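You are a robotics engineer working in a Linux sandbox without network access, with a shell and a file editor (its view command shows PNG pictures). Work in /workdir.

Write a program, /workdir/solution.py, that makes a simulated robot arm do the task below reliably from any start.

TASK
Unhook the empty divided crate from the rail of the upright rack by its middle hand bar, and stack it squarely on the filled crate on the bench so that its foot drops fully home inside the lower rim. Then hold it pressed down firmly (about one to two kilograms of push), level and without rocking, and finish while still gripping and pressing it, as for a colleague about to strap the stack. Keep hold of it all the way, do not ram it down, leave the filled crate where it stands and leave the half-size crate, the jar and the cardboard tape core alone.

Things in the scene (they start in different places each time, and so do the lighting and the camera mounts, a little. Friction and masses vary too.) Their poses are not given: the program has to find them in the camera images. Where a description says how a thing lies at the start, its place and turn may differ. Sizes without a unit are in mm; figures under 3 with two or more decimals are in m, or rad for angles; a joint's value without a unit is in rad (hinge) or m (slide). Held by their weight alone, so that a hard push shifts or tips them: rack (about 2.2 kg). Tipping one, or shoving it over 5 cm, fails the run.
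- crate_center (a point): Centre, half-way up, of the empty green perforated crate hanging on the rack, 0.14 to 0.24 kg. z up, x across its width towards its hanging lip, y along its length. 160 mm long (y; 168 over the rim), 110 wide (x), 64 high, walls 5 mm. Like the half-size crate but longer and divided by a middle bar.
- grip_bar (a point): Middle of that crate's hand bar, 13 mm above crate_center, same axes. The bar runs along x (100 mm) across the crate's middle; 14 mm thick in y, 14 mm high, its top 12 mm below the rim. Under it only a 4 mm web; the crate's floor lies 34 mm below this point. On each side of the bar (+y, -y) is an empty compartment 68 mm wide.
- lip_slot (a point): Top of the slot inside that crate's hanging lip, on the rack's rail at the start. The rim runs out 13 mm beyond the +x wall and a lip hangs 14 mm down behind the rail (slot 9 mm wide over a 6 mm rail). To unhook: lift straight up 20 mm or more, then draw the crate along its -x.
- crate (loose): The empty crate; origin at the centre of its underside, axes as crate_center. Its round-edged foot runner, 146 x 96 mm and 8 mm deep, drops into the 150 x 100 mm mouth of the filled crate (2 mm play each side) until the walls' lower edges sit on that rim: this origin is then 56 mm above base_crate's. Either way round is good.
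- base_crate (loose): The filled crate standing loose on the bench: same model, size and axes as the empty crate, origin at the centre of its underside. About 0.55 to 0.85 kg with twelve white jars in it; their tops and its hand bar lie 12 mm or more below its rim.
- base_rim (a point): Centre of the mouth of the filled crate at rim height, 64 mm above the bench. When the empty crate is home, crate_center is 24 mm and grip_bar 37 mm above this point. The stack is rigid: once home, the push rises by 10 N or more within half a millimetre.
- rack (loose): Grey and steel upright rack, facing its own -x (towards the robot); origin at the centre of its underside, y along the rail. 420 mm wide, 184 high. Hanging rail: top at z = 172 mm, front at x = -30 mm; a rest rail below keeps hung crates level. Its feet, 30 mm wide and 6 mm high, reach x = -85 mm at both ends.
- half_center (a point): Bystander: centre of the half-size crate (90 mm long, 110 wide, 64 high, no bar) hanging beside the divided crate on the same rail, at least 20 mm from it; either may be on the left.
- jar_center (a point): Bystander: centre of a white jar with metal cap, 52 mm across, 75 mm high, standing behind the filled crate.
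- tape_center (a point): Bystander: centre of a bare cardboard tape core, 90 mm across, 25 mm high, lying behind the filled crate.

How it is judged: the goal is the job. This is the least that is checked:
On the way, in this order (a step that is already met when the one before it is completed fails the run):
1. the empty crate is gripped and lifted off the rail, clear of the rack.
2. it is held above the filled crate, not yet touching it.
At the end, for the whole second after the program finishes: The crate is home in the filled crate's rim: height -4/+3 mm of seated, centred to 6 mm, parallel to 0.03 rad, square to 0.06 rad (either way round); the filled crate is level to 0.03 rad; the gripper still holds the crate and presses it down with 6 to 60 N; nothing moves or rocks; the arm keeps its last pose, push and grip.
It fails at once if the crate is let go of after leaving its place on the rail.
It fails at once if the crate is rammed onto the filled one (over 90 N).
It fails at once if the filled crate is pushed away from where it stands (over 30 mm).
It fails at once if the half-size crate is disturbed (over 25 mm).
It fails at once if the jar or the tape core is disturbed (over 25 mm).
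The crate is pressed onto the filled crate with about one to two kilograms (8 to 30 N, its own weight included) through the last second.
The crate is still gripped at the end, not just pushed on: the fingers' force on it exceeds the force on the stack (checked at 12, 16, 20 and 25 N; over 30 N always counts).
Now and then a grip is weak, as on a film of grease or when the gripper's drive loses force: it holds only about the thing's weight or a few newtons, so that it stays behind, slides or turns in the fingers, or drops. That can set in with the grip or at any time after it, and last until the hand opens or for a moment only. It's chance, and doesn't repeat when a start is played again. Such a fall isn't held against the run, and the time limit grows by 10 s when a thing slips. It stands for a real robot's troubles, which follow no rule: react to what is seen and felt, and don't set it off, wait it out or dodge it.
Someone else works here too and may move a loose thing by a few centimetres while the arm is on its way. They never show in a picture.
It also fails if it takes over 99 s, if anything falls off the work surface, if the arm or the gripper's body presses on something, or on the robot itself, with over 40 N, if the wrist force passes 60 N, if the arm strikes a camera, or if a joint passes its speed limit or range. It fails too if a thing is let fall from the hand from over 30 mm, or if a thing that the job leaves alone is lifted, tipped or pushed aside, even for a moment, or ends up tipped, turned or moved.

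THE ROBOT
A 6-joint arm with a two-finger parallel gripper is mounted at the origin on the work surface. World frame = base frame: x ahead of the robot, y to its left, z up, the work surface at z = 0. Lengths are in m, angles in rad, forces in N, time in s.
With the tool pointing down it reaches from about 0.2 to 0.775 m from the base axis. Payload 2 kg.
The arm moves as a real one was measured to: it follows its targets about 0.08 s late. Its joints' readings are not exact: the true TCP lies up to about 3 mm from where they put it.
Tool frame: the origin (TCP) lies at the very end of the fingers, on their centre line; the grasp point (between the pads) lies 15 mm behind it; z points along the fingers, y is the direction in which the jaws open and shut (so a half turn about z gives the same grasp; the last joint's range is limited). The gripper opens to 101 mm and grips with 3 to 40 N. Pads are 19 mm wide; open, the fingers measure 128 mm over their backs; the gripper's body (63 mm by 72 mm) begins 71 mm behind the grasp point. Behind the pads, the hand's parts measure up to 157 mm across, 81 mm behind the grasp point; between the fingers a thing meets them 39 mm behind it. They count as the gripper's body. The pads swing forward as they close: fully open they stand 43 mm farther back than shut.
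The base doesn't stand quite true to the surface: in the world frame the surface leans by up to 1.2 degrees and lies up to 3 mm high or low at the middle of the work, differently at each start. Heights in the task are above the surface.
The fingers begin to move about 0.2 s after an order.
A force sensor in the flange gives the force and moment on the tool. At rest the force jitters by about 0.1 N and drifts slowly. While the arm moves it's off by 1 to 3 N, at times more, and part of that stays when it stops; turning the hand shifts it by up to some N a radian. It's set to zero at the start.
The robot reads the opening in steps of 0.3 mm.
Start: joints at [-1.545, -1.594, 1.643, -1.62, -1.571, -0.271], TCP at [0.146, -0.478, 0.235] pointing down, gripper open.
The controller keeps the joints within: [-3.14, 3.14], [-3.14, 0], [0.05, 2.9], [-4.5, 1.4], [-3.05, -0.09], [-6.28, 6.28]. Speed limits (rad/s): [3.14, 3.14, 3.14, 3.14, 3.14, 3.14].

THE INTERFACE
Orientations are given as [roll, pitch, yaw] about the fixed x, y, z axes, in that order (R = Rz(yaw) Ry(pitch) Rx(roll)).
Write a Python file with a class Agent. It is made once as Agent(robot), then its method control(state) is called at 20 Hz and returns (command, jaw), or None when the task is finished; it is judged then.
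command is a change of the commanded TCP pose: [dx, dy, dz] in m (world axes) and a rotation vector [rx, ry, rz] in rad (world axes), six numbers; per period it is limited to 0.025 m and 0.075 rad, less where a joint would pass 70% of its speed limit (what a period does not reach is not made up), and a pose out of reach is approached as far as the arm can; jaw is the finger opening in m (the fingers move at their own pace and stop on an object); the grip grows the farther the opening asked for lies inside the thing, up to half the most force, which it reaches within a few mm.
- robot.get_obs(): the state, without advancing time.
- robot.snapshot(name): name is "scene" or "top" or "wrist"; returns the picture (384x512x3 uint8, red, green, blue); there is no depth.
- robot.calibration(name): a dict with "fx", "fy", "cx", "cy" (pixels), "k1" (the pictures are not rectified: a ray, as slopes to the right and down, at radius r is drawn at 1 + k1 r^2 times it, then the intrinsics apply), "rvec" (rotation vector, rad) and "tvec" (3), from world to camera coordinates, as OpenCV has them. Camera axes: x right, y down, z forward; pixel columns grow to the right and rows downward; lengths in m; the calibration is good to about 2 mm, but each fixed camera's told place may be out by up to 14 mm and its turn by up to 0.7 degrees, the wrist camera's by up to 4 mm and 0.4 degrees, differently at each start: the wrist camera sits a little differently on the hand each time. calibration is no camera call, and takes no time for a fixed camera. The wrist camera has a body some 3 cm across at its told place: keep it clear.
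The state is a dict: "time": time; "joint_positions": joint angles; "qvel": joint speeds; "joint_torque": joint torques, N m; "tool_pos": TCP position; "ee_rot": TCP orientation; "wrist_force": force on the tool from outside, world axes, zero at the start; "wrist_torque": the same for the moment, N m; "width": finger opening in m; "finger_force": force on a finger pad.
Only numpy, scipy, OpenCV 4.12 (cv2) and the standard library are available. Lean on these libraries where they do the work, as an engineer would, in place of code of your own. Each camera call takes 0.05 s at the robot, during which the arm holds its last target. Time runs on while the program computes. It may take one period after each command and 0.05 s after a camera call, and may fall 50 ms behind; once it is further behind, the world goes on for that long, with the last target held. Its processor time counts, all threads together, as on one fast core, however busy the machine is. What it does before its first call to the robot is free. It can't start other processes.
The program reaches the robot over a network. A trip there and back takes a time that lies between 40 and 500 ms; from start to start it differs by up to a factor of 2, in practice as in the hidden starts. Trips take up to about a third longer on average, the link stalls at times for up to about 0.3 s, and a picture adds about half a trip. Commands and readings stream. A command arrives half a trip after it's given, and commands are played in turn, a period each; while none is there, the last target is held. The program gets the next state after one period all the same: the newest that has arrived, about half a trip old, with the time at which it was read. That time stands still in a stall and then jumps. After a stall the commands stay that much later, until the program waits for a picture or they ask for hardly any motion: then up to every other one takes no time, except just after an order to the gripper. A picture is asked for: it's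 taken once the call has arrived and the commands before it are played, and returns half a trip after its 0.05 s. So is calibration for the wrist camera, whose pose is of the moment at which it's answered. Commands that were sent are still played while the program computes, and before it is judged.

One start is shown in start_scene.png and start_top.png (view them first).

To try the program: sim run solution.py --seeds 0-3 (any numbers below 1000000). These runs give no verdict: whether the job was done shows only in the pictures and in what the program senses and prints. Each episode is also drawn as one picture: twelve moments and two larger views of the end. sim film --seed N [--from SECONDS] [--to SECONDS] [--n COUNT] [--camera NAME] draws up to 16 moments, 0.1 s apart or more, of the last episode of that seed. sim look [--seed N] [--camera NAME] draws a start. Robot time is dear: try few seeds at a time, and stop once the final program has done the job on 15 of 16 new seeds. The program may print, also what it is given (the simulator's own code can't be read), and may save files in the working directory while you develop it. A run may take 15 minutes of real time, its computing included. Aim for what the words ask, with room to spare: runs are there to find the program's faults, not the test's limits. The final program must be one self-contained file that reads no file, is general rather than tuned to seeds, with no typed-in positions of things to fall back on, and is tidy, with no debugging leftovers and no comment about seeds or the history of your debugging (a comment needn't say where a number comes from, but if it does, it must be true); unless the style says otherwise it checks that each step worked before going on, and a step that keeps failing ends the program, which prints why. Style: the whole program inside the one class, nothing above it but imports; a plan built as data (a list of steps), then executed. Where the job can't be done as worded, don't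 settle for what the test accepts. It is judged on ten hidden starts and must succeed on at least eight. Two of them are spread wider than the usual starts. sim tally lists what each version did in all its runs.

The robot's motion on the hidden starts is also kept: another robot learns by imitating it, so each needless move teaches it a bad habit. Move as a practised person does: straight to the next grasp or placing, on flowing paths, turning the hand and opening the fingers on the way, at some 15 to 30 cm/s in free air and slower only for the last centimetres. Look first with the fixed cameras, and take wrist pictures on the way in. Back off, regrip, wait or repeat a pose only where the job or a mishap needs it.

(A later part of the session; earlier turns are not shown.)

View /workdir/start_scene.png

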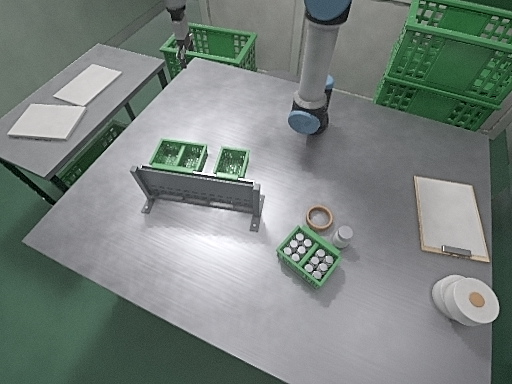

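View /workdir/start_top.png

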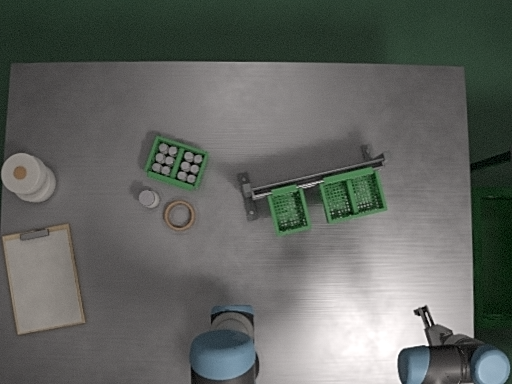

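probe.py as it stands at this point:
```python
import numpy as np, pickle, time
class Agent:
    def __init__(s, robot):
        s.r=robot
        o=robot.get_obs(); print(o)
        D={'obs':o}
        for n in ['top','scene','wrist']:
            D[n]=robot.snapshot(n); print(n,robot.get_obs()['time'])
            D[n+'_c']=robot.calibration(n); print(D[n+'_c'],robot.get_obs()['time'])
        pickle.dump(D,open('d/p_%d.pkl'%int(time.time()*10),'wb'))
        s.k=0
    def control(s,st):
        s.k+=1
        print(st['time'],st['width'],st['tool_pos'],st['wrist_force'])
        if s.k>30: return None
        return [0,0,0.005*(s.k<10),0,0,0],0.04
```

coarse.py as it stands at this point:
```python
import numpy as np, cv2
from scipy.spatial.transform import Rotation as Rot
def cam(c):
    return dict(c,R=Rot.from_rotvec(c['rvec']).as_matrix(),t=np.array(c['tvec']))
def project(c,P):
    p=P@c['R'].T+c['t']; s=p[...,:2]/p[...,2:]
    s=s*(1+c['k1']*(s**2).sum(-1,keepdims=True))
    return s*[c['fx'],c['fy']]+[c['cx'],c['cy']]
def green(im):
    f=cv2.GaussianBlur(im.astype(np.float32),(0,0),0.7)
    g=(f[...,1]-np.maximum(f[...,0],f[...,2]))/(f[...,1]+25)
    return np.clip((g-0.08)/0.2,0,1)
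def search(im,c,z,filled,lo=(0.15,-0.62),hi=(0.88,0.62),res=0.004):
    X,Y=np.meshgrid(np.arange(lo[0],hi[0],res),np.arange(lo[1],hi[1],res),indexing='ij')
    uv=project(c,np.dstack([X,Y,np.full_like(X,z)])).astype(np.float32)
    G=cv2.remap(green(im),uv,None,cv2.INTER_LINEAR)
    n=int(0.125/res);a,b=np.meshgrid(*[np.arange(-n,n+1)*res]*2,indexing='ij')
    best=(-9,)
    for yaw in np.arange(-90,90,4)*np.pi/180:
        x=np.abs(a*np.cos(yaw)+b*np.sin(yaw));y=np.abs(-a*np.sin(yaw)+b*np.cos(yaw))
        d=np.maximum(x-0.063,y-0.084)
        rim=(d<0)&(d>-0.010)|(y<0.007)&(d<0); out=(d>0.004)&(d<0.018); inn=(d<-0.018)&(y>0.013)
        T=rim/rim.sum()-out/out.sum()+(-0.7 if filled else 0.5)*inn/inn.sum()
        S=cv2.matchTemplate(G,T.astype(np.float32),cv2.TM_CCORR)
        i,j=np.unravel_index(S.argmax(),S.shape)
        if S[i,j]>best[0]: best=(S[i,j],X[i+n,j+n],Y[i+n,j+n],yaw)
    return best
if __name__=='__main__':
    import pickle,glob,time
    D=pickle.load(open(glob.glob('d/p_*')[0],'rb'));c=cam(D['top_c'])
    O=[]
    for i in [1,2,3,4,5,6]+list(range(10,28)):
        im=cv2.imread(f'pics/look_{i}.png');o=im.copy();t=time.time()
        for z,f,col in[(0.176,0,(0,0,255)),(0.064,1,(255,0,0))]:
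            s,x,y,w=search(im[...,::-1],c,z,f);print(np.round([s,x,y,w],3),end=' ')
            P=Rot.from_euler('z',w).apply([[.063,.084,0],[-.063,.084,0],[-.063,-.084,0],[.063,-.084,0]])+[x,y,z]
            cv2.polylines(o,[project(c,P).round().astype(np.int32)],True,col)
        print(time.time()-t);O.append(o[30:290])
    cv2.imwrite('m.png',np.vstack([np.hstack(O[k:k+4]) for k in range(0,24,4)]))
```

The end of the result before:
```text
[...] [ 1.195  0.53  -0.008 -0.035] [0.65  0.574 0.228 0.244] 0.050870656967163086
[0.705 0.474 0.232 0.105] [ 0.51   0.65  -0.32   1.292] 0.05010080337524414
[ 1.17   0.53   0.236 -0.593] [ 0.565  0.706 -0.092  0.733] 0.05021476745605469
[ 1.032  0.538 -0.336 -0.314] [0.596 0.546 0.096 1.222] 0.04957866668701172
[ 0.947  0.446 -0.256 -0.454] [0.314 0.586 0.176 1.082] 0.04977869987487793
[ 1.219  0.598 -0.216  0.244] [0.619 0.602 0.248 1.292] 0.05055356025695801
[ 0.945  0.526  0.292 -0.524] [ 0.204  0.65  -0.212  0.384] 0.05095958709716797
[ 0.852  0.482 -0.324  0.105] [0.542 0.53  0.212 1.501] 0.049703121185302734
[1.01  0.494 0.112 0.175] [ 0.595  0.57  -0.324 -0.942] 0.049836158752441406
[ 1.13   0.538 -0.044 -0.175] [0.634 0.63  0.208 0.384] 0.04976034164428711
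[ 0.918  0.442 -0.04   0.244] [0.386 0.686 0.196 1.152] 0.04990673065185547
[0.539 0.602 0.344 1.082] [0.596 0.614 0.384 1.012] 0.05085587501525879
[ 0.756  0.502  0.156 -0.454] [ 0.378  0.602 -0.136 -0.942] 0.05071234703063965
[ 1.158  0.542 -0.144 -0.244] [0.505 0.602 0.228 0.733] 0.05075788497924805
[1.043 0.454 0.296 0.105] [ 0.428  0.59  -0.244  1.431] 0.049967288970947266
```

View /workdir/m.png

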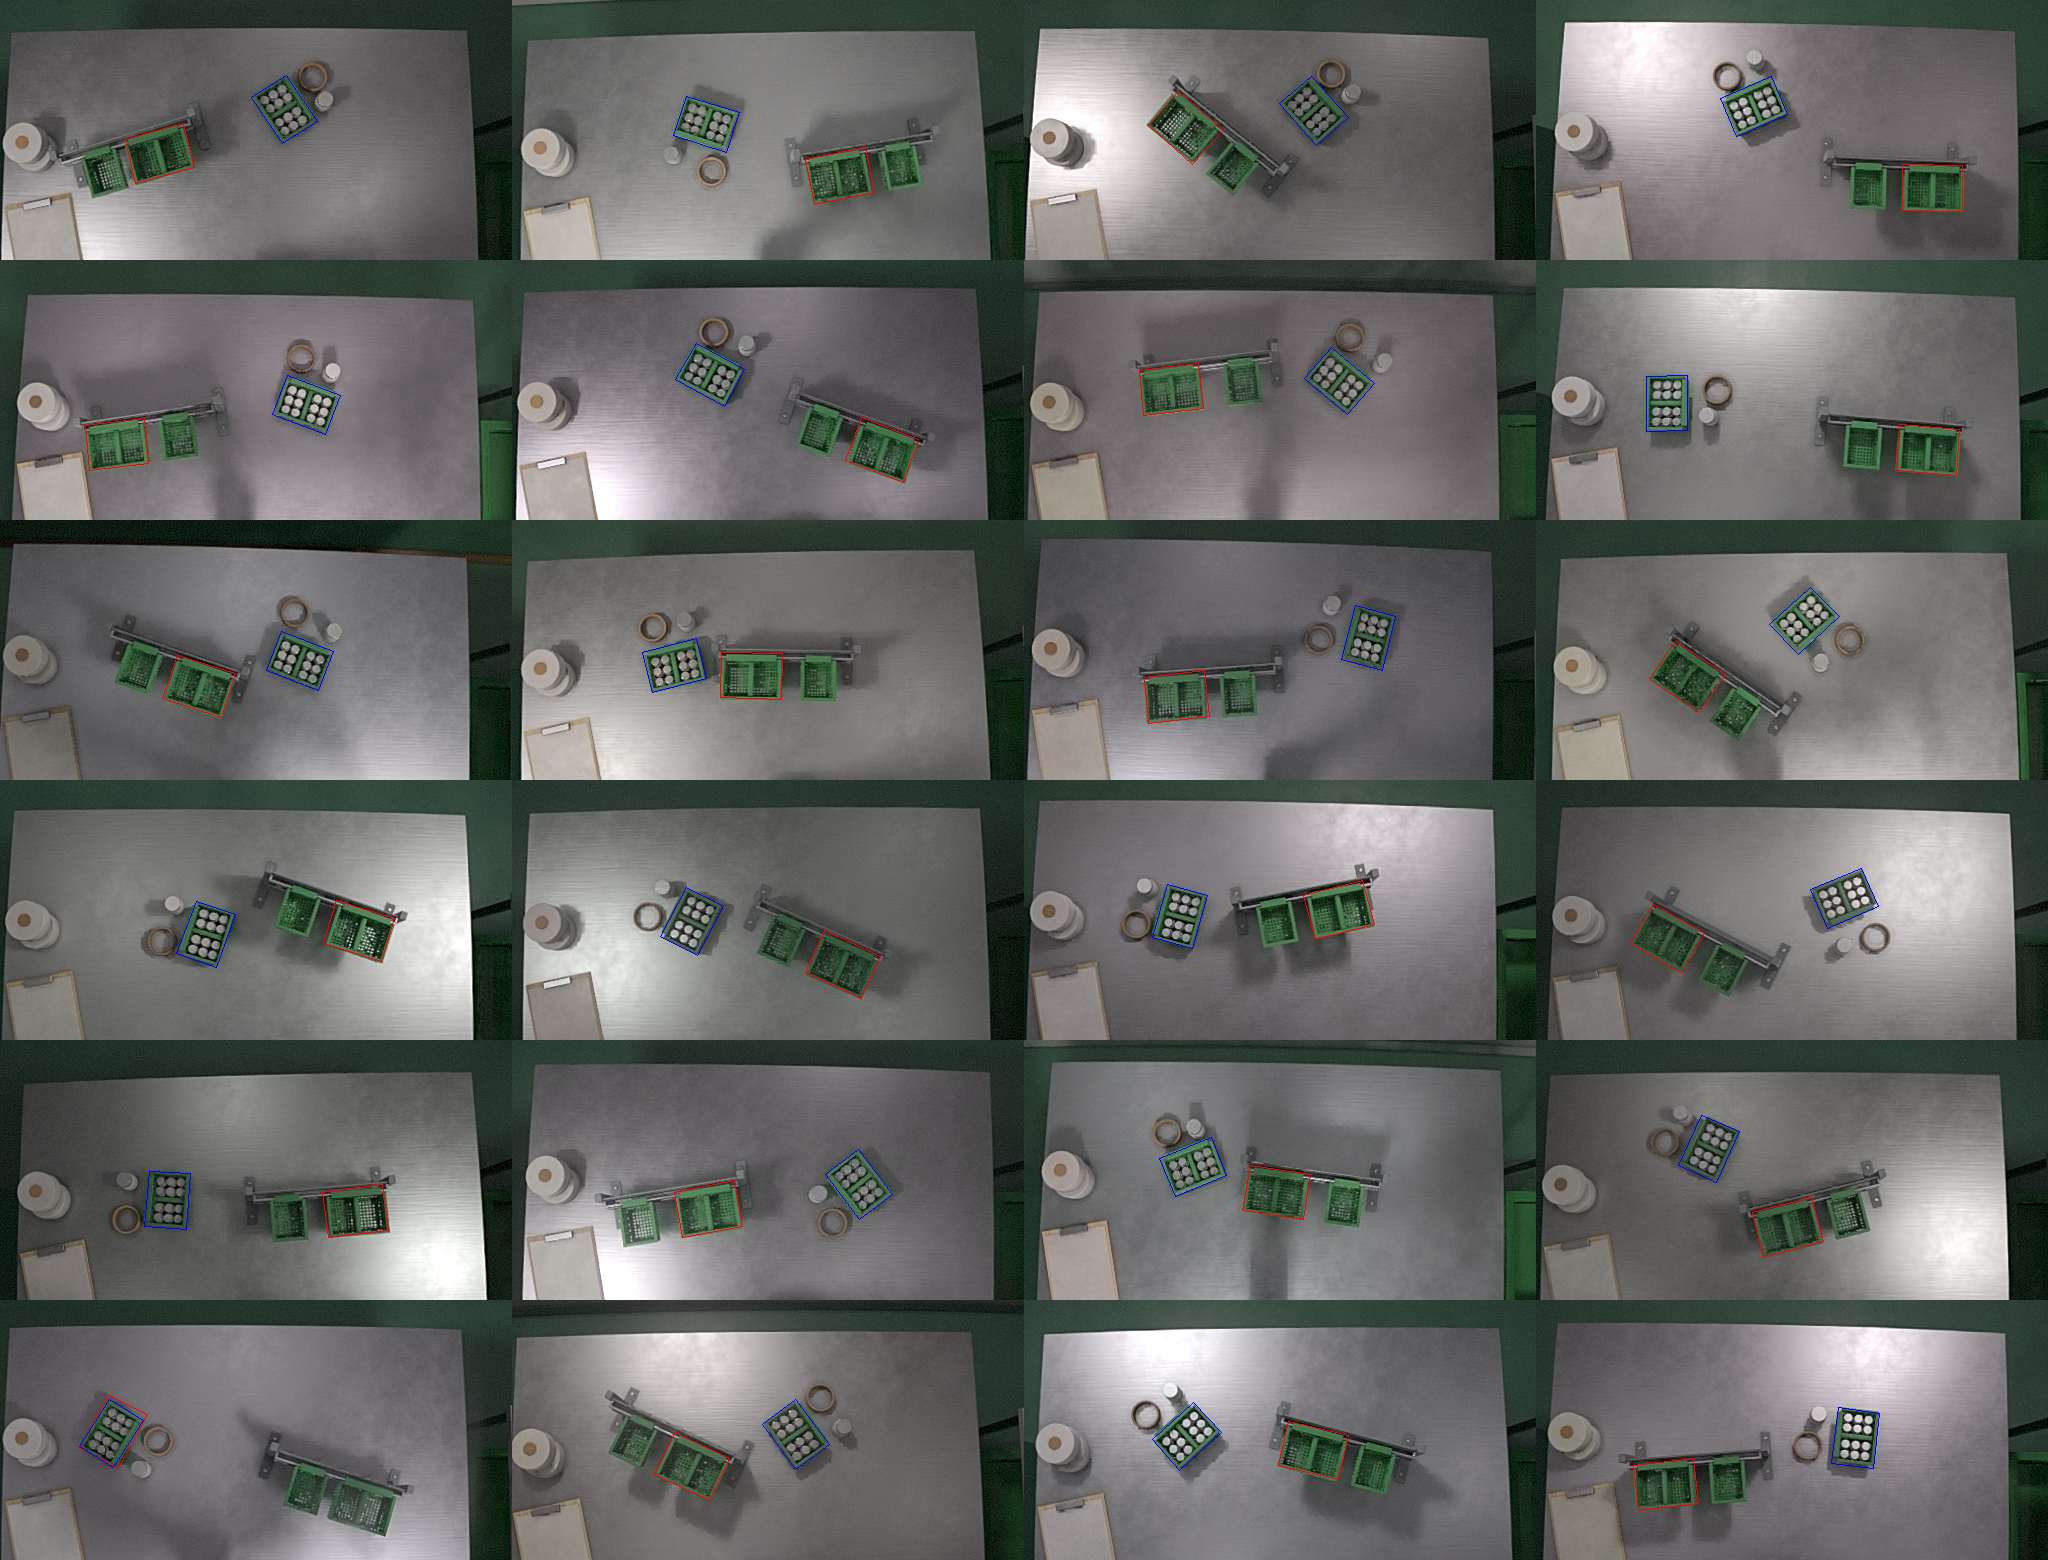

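```bash
cd /workdir; python3 - <<'E'
import re
s=open('coarse.py').read().split("if __name__")[0]
s=s.replace("""    g=(f[...,1]-np.maximum(f[...,0],f[...,2]))/(f[...,1]+25)
    return np.clip((g-0.08)/0.2,0,1)""","""    q=f[100:280:4,100:400:4].reshape(-1,3); f=f/np.median(q/(q.mean(1,keepdims=True)+1),0).astype(np.float32)
    g=(f[...,1]-(f[...,0]+f[...,2])/2)/(f[...,1]+25)
    return np.clip((g-0.04)/0.12,0,1)""")
open('coarse.py','w').write(s+"if __name__"+open('coarse.py').read().split("if __name__")[1]) if False else None
t=open('coarse.py').read().split("if __name__")[1]
open('coarse.py','w').write(s+"if __name__"+t)
open('probe.py','w').write(s+'''
import pickle,time
class Agent:
    def __init__(s,r):
        s.r=r; o=r.get_obs(); s.p=o['tool_pos'].copy(); s.R=Rot.from_euler('xyz',o['ee_rot']); s.g=s.run(); s.jaw=0.1; s.D=[]
    def control(s,st):
        s.st=st
        return next(s.g,None)
    def go(s,p,yaw):
        R=Rot.from_euler('xyz',[np.pi,0,yaw]); d=np.array(p)-s.p; w=(R*s.R.inv()).as_rotvec()
        n=int(max(np.linalg.norm(d)/0.2,np.linalg.norm(w)/0.6,0.6)*20); u=np.linspace(0,1,n+1); u=np.diff(u*u*(3-2*u))
        for k in u: yield np.r_[d*k,w*k],s.jaw
        s.p=np.array(p);s.R=R
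        for k in range(3): yield np.zeros(6),s.jaw
    def shot(s,n):
        im=s.r.snapshot(n);o=s.r.get_obs();c=s.r.calibration(n);s.D.append((n,im,c,o,s.r.get_obs()));print(n,o['time'],o['tool_pos']-s.p);return im,cam(c)
    def run(s):
        im,c=s.shot('top')
        _,x,y,w=search(im,c,0.176,0); _,bx,by,bw=search(im,c,0.064,1)
        s.jaw=0.04
        e=np.array([np.cos(w),np.sin(w),0]);b=np.array([np.cos(bw),np.sin(bw),0])
        yield from s.go(np.array([x,y,0.27])-0.03*e,w); s.shot('wrist')
        yield from s.go(np.array([x,y,0.21]),w); s.shot('wrist')
        yield from s.go(np.array([x,y,0.25]),w)
        s.jaw=0.014
        yield from s.go(np.array([bx,by,0.24])-0.07*b,bw); s.shot('wrist')
        yield from s.go(np.array([bx,by,0.13])-0.02*b,bw); s.shot('wrist')
        pickle.dump((s.D,(x,y,w),(bx,by,bw)),open('d/q_%d.pkl'%int(time.time()*10),'wb'))
''')
E
python3 coarse.py; sim run probe.py --seeds 20; sim run probe.py --seeds 2; python3 -c "
import pickle,glob,numpy as np,cv2
for k,f in enumerate(sorted(glob.glob('d/q_*'))):
  D=pickle.load(open(f,'rb'))[0]
  I=[cv2.resize(d[1][...,::-1],None,fx=2,fy=2,interpolation=cv2.INTER_CUBIC) for d in D[1:]]
  cv2.imwrite(f'm{k}.png',np.vstack([np.hstack(I[:2]),np.hstack(I[2:])]))
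"
```

View /workdir/m0.png

View /workdir/m1.png

```text
[1.344 0.538 0.212 0.244] [ 0.759  0.682 -0.14  -1.012] 0.05116438865661621
[ 1.37   0.47  -0.244  0.175] [ 0.702  0.638  0.136 -0.314] 0.049146175384521484
[ 1.287  0.614  0.212 -0.733] [ 0.736  0.674 -0.156 -0.873] 0.04984641075134277
[ 1.273  0.434 -0.44  -0.035] [0.663 0.69  0.06  0.384] 0.05024099349975586
[1.379 0.454 0.332 0.105] [ 0.762  0.574 -0.204 -0.314] 0.049797773361206055
[ 1.36   0.426 -0.364 -0.314] [ 0.625  0.67   0.12  -0.454] 0.04807567596435547
[1.369 0.606 0.248 0.105] [ 0.713  0.642 -0.232 -0.733] 0.04894852638244629
[ 1.242  0.426 -0.428 -0.105] [ 0.765  0.582  0.324 -1.571] 0.048758506774902344
[ 1.307  0.498  0.1   -0.384] [ 0.749  0.582 -0.184 -0.384] 0.04832911491394043
[ 1.4    0.526 -0.008 -0.035] [0.769 0.574 0.228 0.244] 0.04796862602233887
[1.345 0.474 0.236 0.035] [ 0.781  0.654 -0.32   1.292] 0.04756569862365723
[ 1.378  0.53   0.24  -0.593] [ 0.724  0.71  -0.092  0.733] 0.04966235160827637
[ 1.315  0.538 -0.336 -0.314] [0.759 0.546 0.096 1.222] 0.05029916763305664
[ 1.386  0.446 -0.256 -0.454] [0.714 0.586 0.176 1.082] 0.05098438262939453
[ 1.316  0.598 -0.216  0.244] [0.714 0.602 0.248 1.292] 0.05038595199584961
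[ 1.355  0.526  0.292 -0.524] [ 0.655  0.65  -0.212  0.384] 0.05070924758911133
[ 1.26   0.482 -0.324  0.105] [0.773 0.53  0.212 1.501] 0.05011296272277832
[1.355 0.49  0.112 0.175] [ 0.653  0.57  -0.324 -0.942] 0.05026674270629883
[ 1.39   0.538 -0.04  -0.175] [0.693 0.63  0.208 0.384] 0.05087709426879883
[ 1.394  0.442 -0.04   0.244] [0.761 0.686 0.196 1.152] 0.05030083656311035
[ 1.137  0.39  -0.34  -0.314] [0.629 0.614 0.388 1.012] 0.05034017562866211
[ 1.337  0.498  0.152 -0.454] [ 0.772  0.602 -0.14  -1.012] 0.05106639862060547
[ 1.301  0.538 -0.144 -0.314] [0.746 0.602 0.228 0.733] 0.05032920837402344
[1.314 0.454 0.3   0.035] [ 0.783  0.594 -0.244  1.431] 0.05039024353027344
seed 20: ran (12.76 s, 0.07 s of it while the program computed)
  peaks (forces smoothed over 0.04 s; joint_speed as a share of its limit): {'wrist_N': 1.58, 'joint_speed': 0.22}
  printed:
    top 0.3667 [0. 0. 0.]
    wrist 2.65 [4.38560370e-06 3.38000458e-06 1.28766007e-06]
    wrist 4.2417 [ 1.46166821e-06  5.49046792e-07 -3.00293653e-06]
    wrist 9.4167 [-7.87760155e-07  1.20303215e-06 -7.78733476e-06]
    wrist 11.0 [-2.04006968e-06  3.29352132e-06 -1.77017809e-05]
seed 20 drawn, picture: /workdir/pics/film_2_20.png
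1 run
seed 2: ran (15.41 s, 0.07 s of it while the program computed)
  peaks (forces smoothed over 0.04 s; joint_speed as a share of its limit): {'wrist_N': 1.59, 'joint_speed': 0.26}
  printed:
    top 0.525 [0. 0. 0.]
    wrist 5.7 [-9.03252291e-07 -3.51968669e-07  2.63982115e-06]
    wrist 7.6833 [ 1.72908988e-08 -1.97872729e-06  2.65346252e-06]
    wrist 11.4167 [-4.12557562e-06  1.29443200e-06 -2.77584314e-06]
    wrist 13.4 [-1.49284993e-06 -5.25544050e-06 -7.56367116e-06]
seed 2 drawn, picture: /workdir/pics/film_3_2.png
1 run
```

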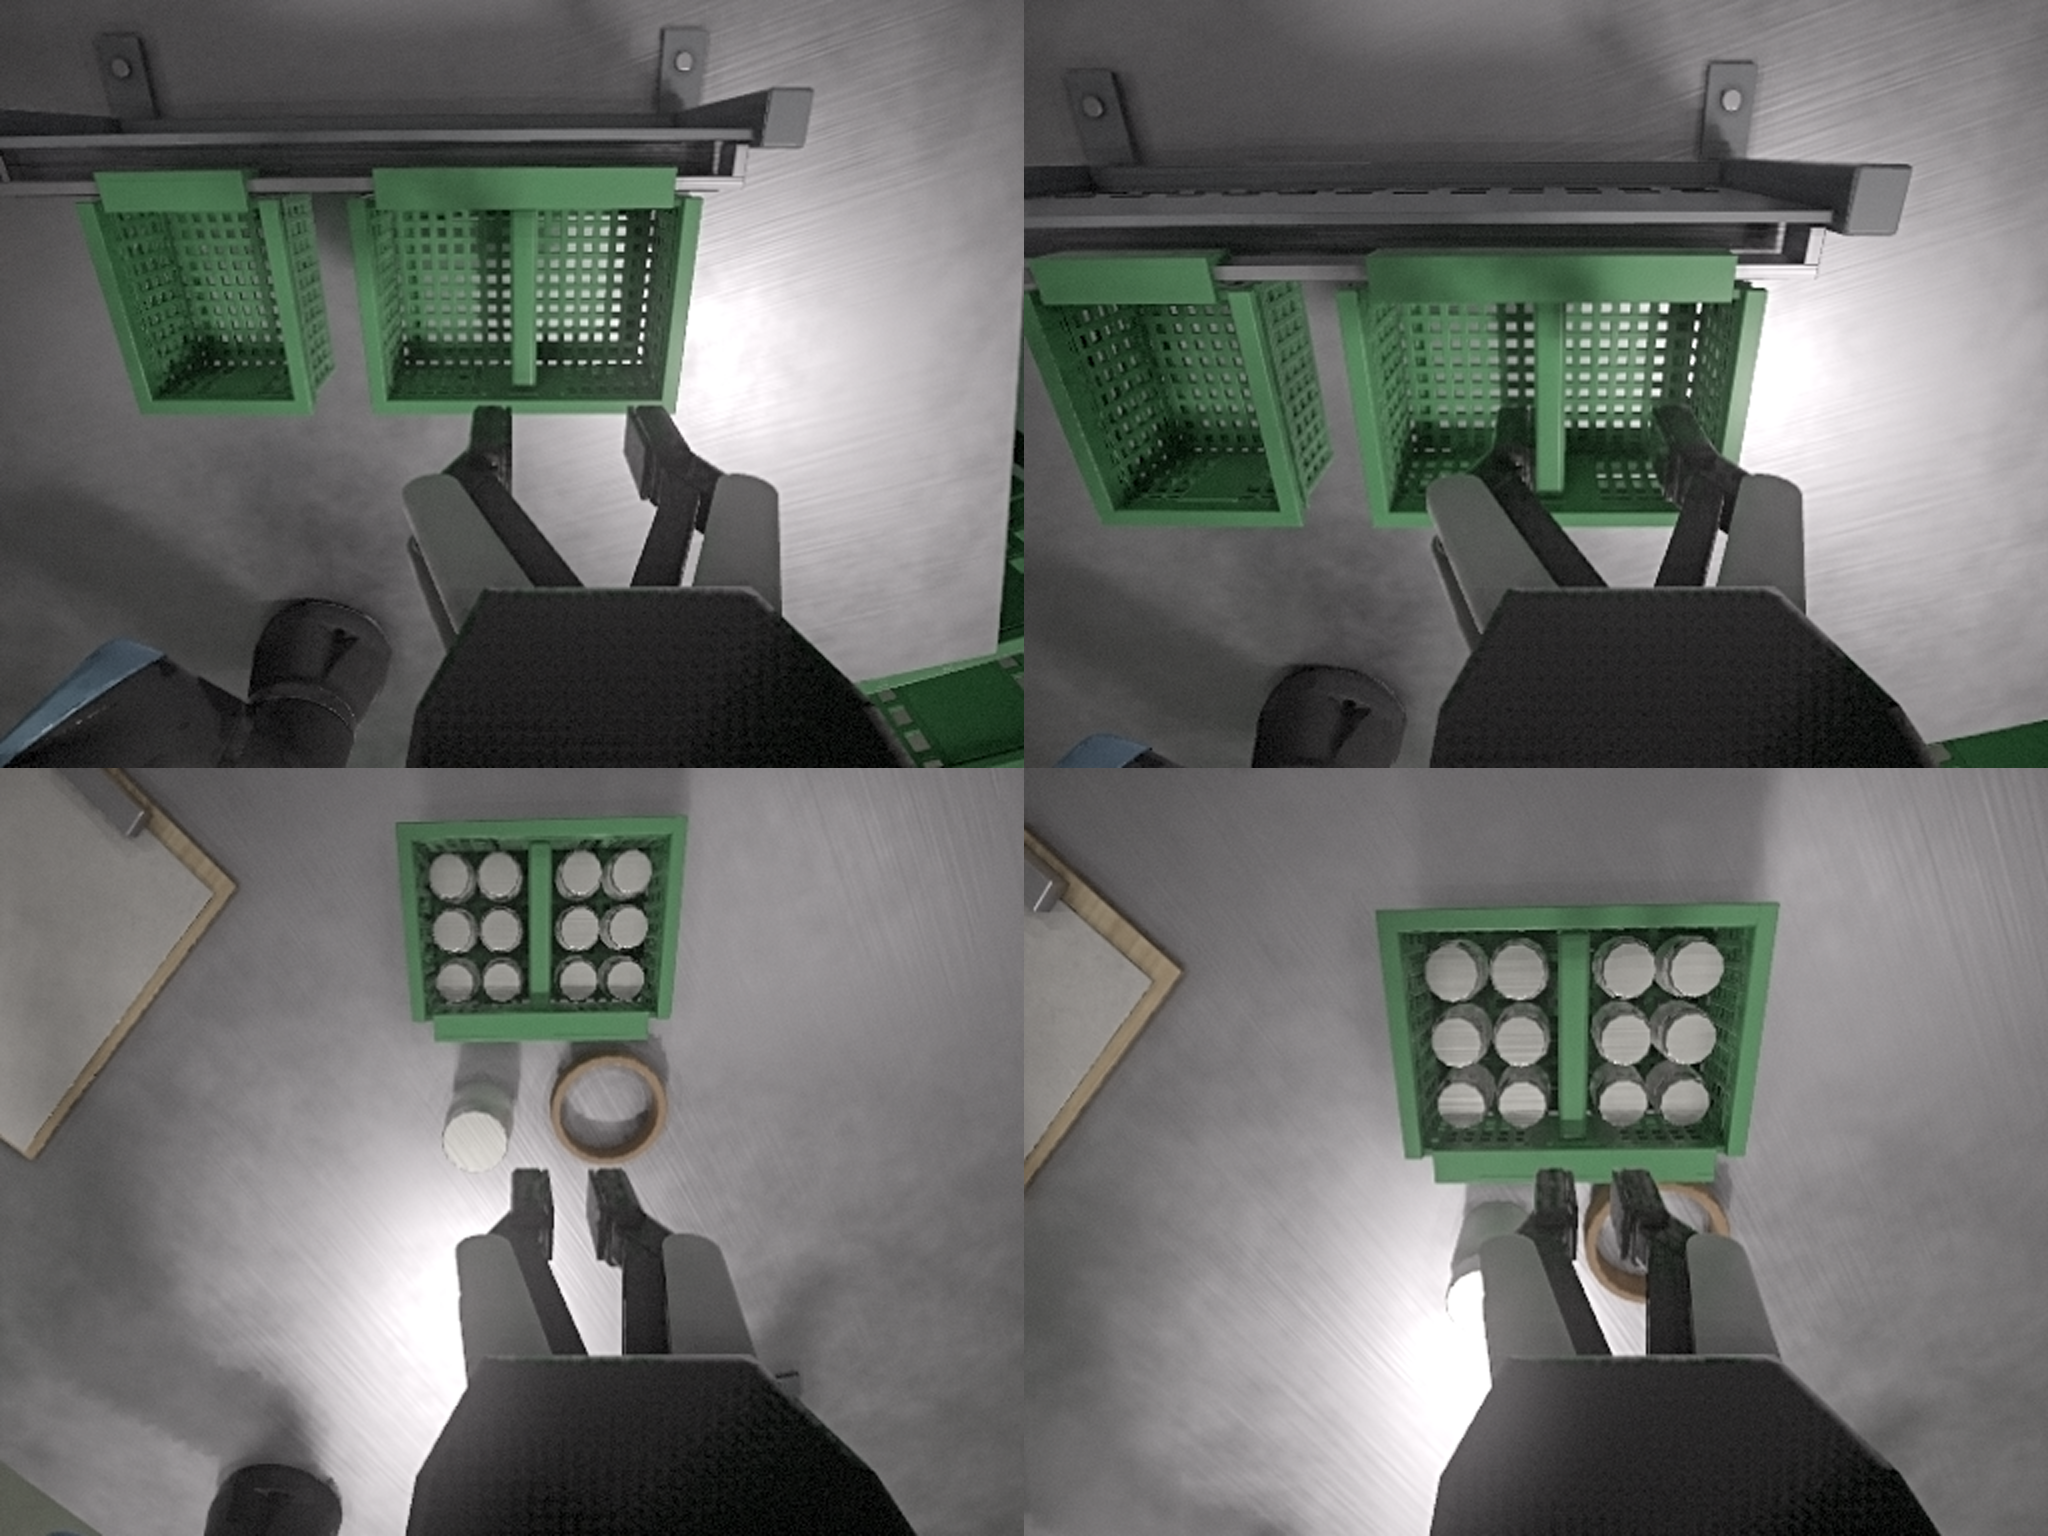

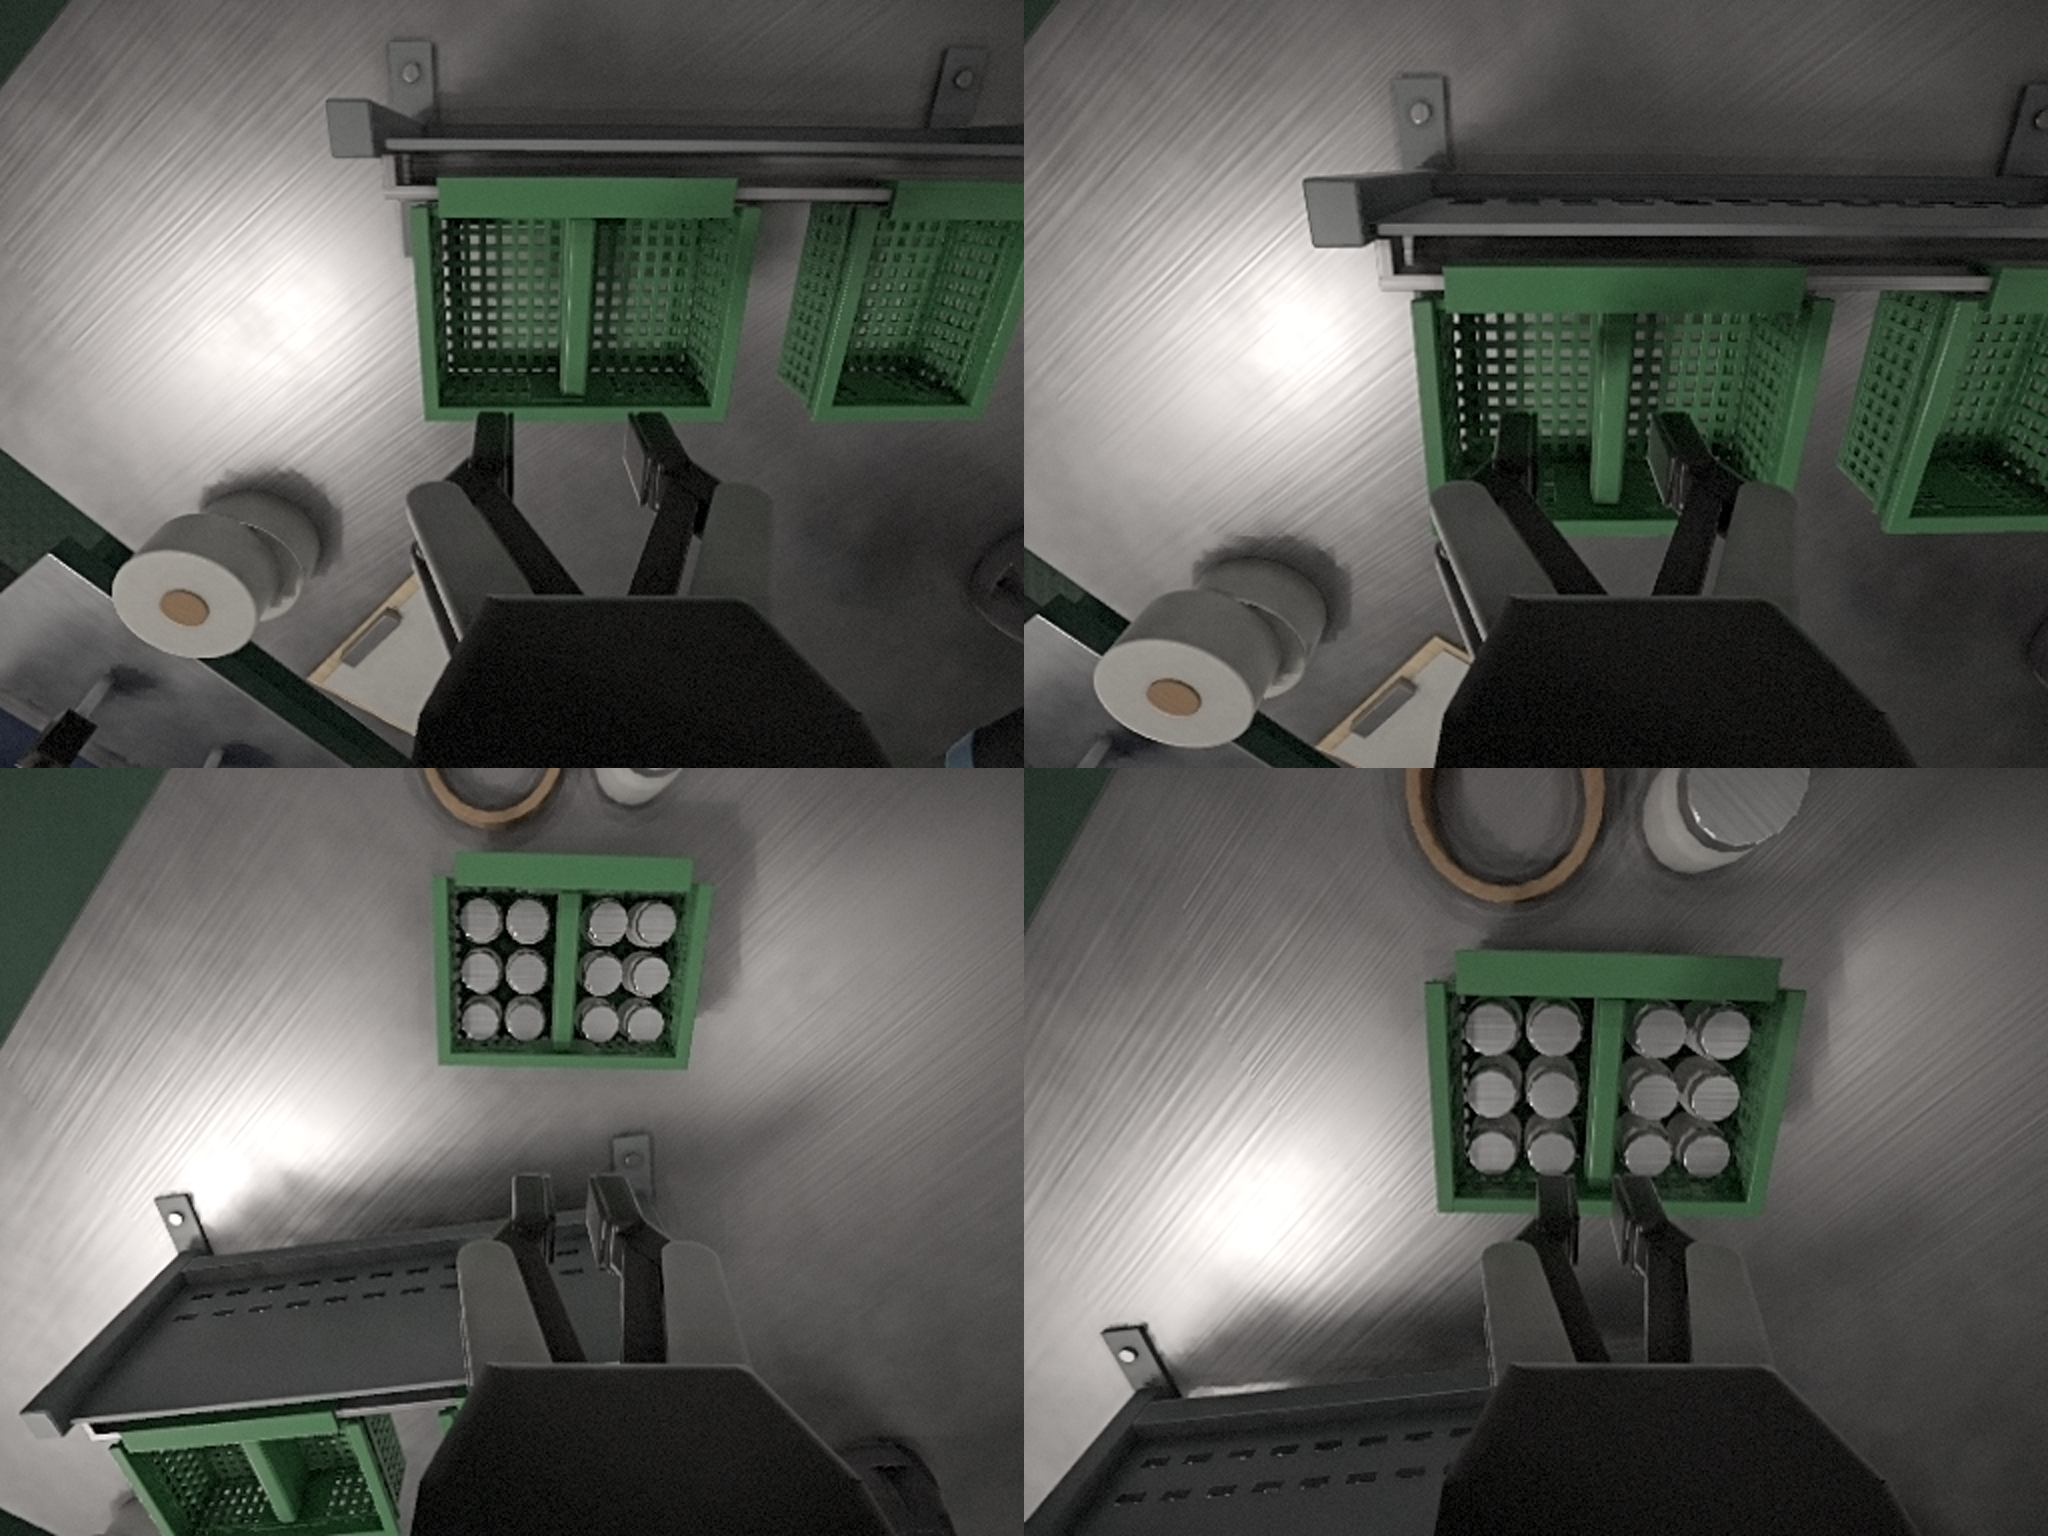

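```bash
cd /workdir; cat > fine.py <<'E'
import numpy as np, cv2, pickle, glob
from coarse import *
from scipy.optimize import least_squares
np.set_printoptions(precision=2,suppress=True,linewidth=160)
# a, b, outward normal
def edges(XO=-59,LY=70,LX=68):
    E=[((XO,-80,64),(XO,80,64),(-1,0)),((-50,-71,64),(-50,71,64),(1,0)),((LX,-LY+3,64),(LX,LY-3,64),(1,0)),((50,-LY+3,64),(50,-11,64),(-1,0)),((50,11,64),(50,LY-3,64),(-1,0))]
    for s in(1,-1):
        E+=[((XO+3,84*s,64),(52,84*s,64),(0,s)),((-46,75*s,64),(46,75*s,64),(0,-s)),((57,LY*s,64),(66,LY*s,64),(0,s)),((55,77*s,64),(55,82*s,64),(1,0)),((-40,7*s,52),(40,7*s,52),(0,s))]
    P=[];N=[];I=[]
    for i,(a,b,n) in enumerate(E):
        k=int(np.linalg.norm(np.subtract(a,b))/2.5)+1
        P+=list(np.linspace(a,b,k)/1000);N+=[(*n,0)]*k;I+=[i]*k
    return np.array(P),np.array(N,float),np.array(I),E
def fit(im,c,R,t,ranges=(10,6,4,3,2.5),free=1):
    P,N,I,E=edges();f=im.astype(np.float32)
    g=f[...,1]-(f[...,0]+f[...,2])/2
    T=np.cross(N,[0,0,1])
    for rg in ranges:
        W=R.apply(P)+t;uv=project(c,W);d=project(c,W+R.apply(T)*1e-3)-uv;d/=np.linalg.norm(d,axis=1)[:,None]
        n=d[:,::-1]*[1,-1];e=project(c,W+R.apply(N)*1e-3)-uv;sc=(n*e).sum(1);n*=np.sign(sc)[:,None]
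        s=np.arange(-rg-1,rg+1.01,0.25)
        S=sum(cv2.remap(g,(uv[:,None]+s[None,:,None]*n[:,None]+k*d[:,None]).astype(np.float32),None,cv2.INTER_CUBIC) for k in(-1,0,1))/3
        D=S[:,:-8]-S[:,8:];j=D.argmax(1);m=D.max(1);off=s[4:-4][j];ok=(m>8)&(j>0)&(j<D.shape[1]-1)
        q=uv+off[:,None]*n
        def res(x):
            return np.r_[((project(c,(Rot.from_rotvec(x[3:])*R).apply(P[ok])+t+x[:3])-q[ok])*n[ok]).sum(1),x[3:5]*(1 if free else 1000)]
        x=least_squares(res,np.zeros(6),loss='cauchy',f_scale=rg/6,x_scale=[1,1,1,10,10,10]).x
        R=Rot.from_rotvec(x[3:])*R;t=t+x[:3]
    r=np.full(len(P),np.nan);r[ok]=-res(x*0)[:-2];
    return R,t,r/np.abs(sc),I,q,ok
if __name__=='__main__':
  O=[]
  for f in sorted(glob.glob('d/q_*')):
    D,h,b=pickle.load(open(f,'rb'))
    for k,d in enumerate(D[1:]):
        c=cam(d[2]);im=d[1];z=0.176 if k<2 else 0.064;p=h if k<2 else b
        _,x,y,w=search(im,c,z,k>=2,lo=np.array(p[:2])-0.18,hi=np.array(p[:2])+0.18,res=0.002)
        best=None
        for fl in(0,np.pi):
            R=Rot.from_euler('z',w+fl);t=np.array([x,y,z-0.064])-R.apply([0.0045,0,0])
            R,t,*_=fit(im,c,R,t,(6,4),0)
            o=fit(im,c,R,t,(3,2.5,2));sc=(np.abs(o[2])<0.7).sum()
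            if best is None or sc>best[0]:best=(sc,o)
        R,t,r,I,q,ok=best[1]
        print(best[0],(t+R.apply([0,0,.064]))*1000,R.as_euler('xyz',True),np.array(p)*[1000,1000,57.3]);print('   ',np.array([np.nanmedian(r[I==i]) for i in range(I.max()+1)]))
        X,Y=np.meshgrid(np.arange(80,-75,-.25),np.arange(100,-100,-.25),indexing='ij')
        o=cv2.remap(im,project(c,R.apply(np.dstack([X,Y,X*0+64]).reshape(-1,3)/1000)+t).reshape(*X.shape,2).astype(np.float32),None,cv2.INTER_CUBIC)
        for a,b_,n in edges()[3]:
            for u in np.linspace(a,b_,8): cv2.circle(o,(int((100-u[1])*4),int((80-u[0])*4)),1,(255,0,0),-1)
        O.append(o[...,::-1])
  cv2.imwrite('m.png',np.vstack([np.hstack([O[i] for i in k]) for k in((0,1),(4,5),(3,7))]))
E
python3 fine.py 2>&1 | grep -v -i warn
```

View /workdir/m.png

```text
  print(best[0],(t+R.apply([0,0,.064]))*1000,R.as_euler('xyz',True),np.array(p)*[1000,1000,57.3]);print('   ',np.array([np.nanmedian(r[I==i]) for i in range(I.max()+1)]))
252 [ 362.08 -351.12  181.33] [  0.12  -0.87 -17.82] [ 370. -368.  -18.]
    [-0.01 -0.6   0.    0.22   nan -0.03 -0.24  0.64 -0.33 -0.56 -0.     nan  0.01 -0.22 -0.74]
229 [ 362.18 -351.55  181.87] [  0.19  -0.71 -17.88] [ 370. -368.  -18.]
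    [-0.   -0.4   0.13  0.33  0.66  0.04  0.02  0.95  0.09 -0.22 -0.     nan  0.05  0.21 -0.74]
331 [589.03 384.16  63.34] [   1.23   -0.48 -121.02] [582. 368.  58.]
    [ 0.    0.91 -0.    0.01  0.01 -0.01  0.16  0.17 -0.64 -0.32 -0.02  0.49  0.   -0.33 -0.33]
342 [589.62 384.59  64.2 ] [   1.3    -0.88 -121.03] [582. 368.  58.]
    [-0.01 -0.38  0.14 -0.02  0.01  0.01  0.11  0.14 -0.56 -0.64 -0.01   nan -0.14 -0.51 -0.27]
228 [591.2  222.4  180.67] [  0.24   0.31 -38.1 ] [614. 224. -38.]
    [ 0.02   nan -0.   -0.23  0.11 -0.26 -0.28  0.23  0.24  0.85 -0.01   nan  0.45  0.22 -0.57]
171 [591.41 223.1  180.54] [ -0.3    0.29 -38.07] [614. 224. -38.]
    [ 0.     nan -0.     nan  0.6  -0.01   nan -0.     nan  1.21 -0.03   nan  0.63  0.4  -0.48]
346 [ 668.25 -151.48   64.07] [  0.23  -0.74 -47.23] [ 686. -148.  -46.]
    [ 0.   -0.34  0.27  0.54  0.27  0.    0.32  0.    0.01  1.01  0.01   nan  0.03 -0.01 -0.33]
247 [ 669.02 -150.94   64.42] [  0.05   0.06 -47.17] [ 686. -148.  -46.]
    [ 0.25   nan  0.2   0.21  0.43 -0.21 -0.26 -0.17 -0.01  1.13 -0.01   nan  0.22  0.02 -0.51]
```

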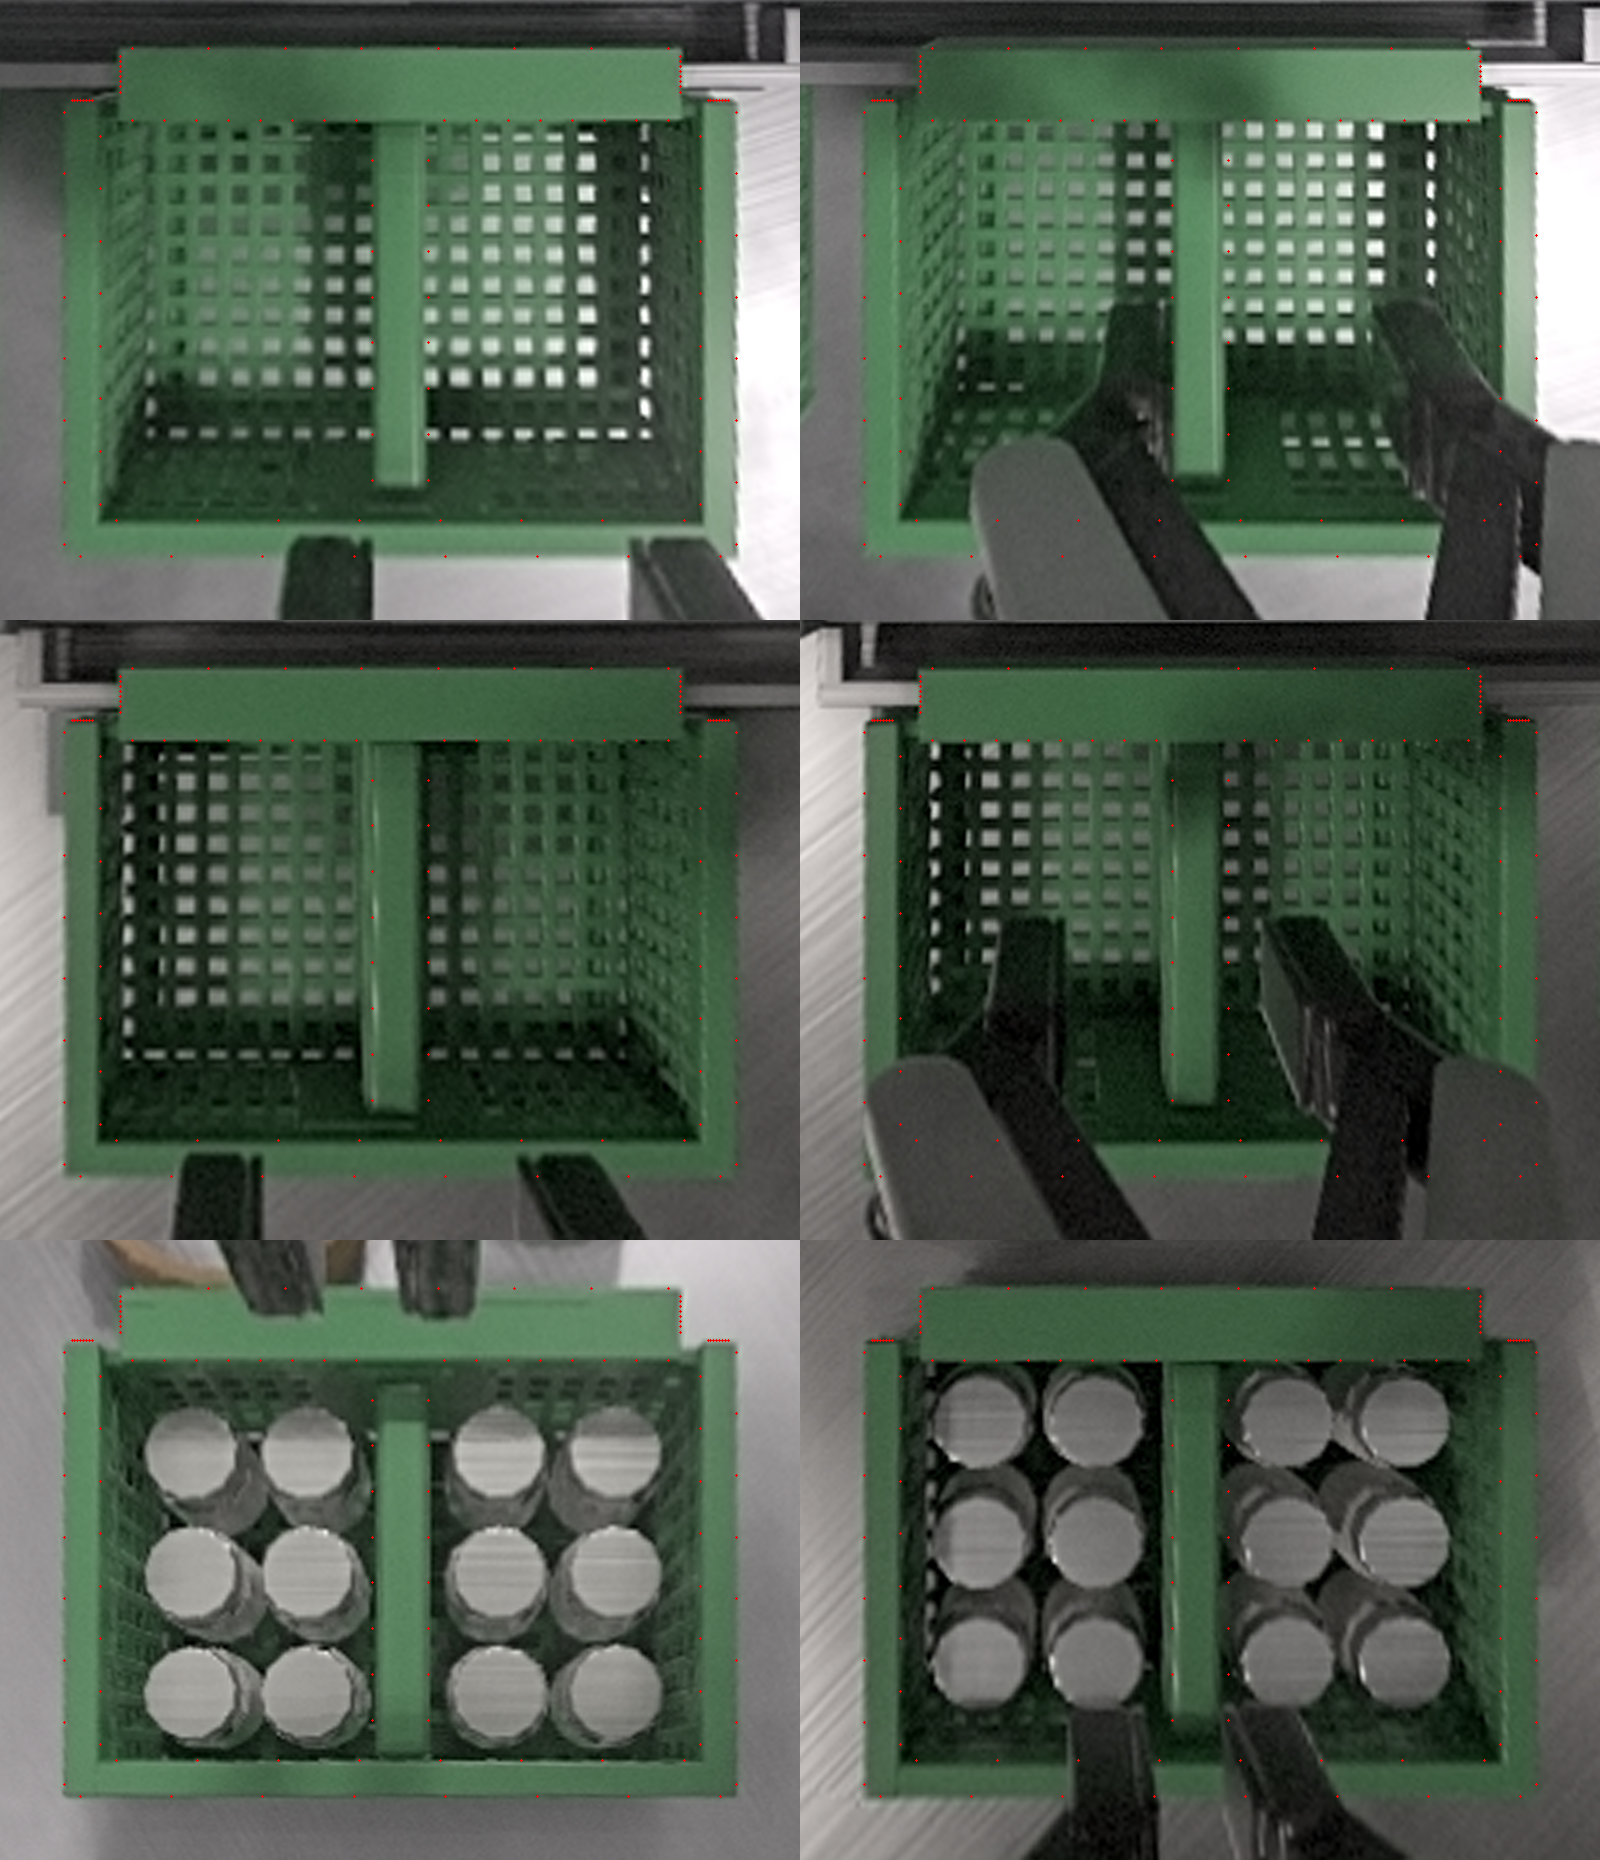

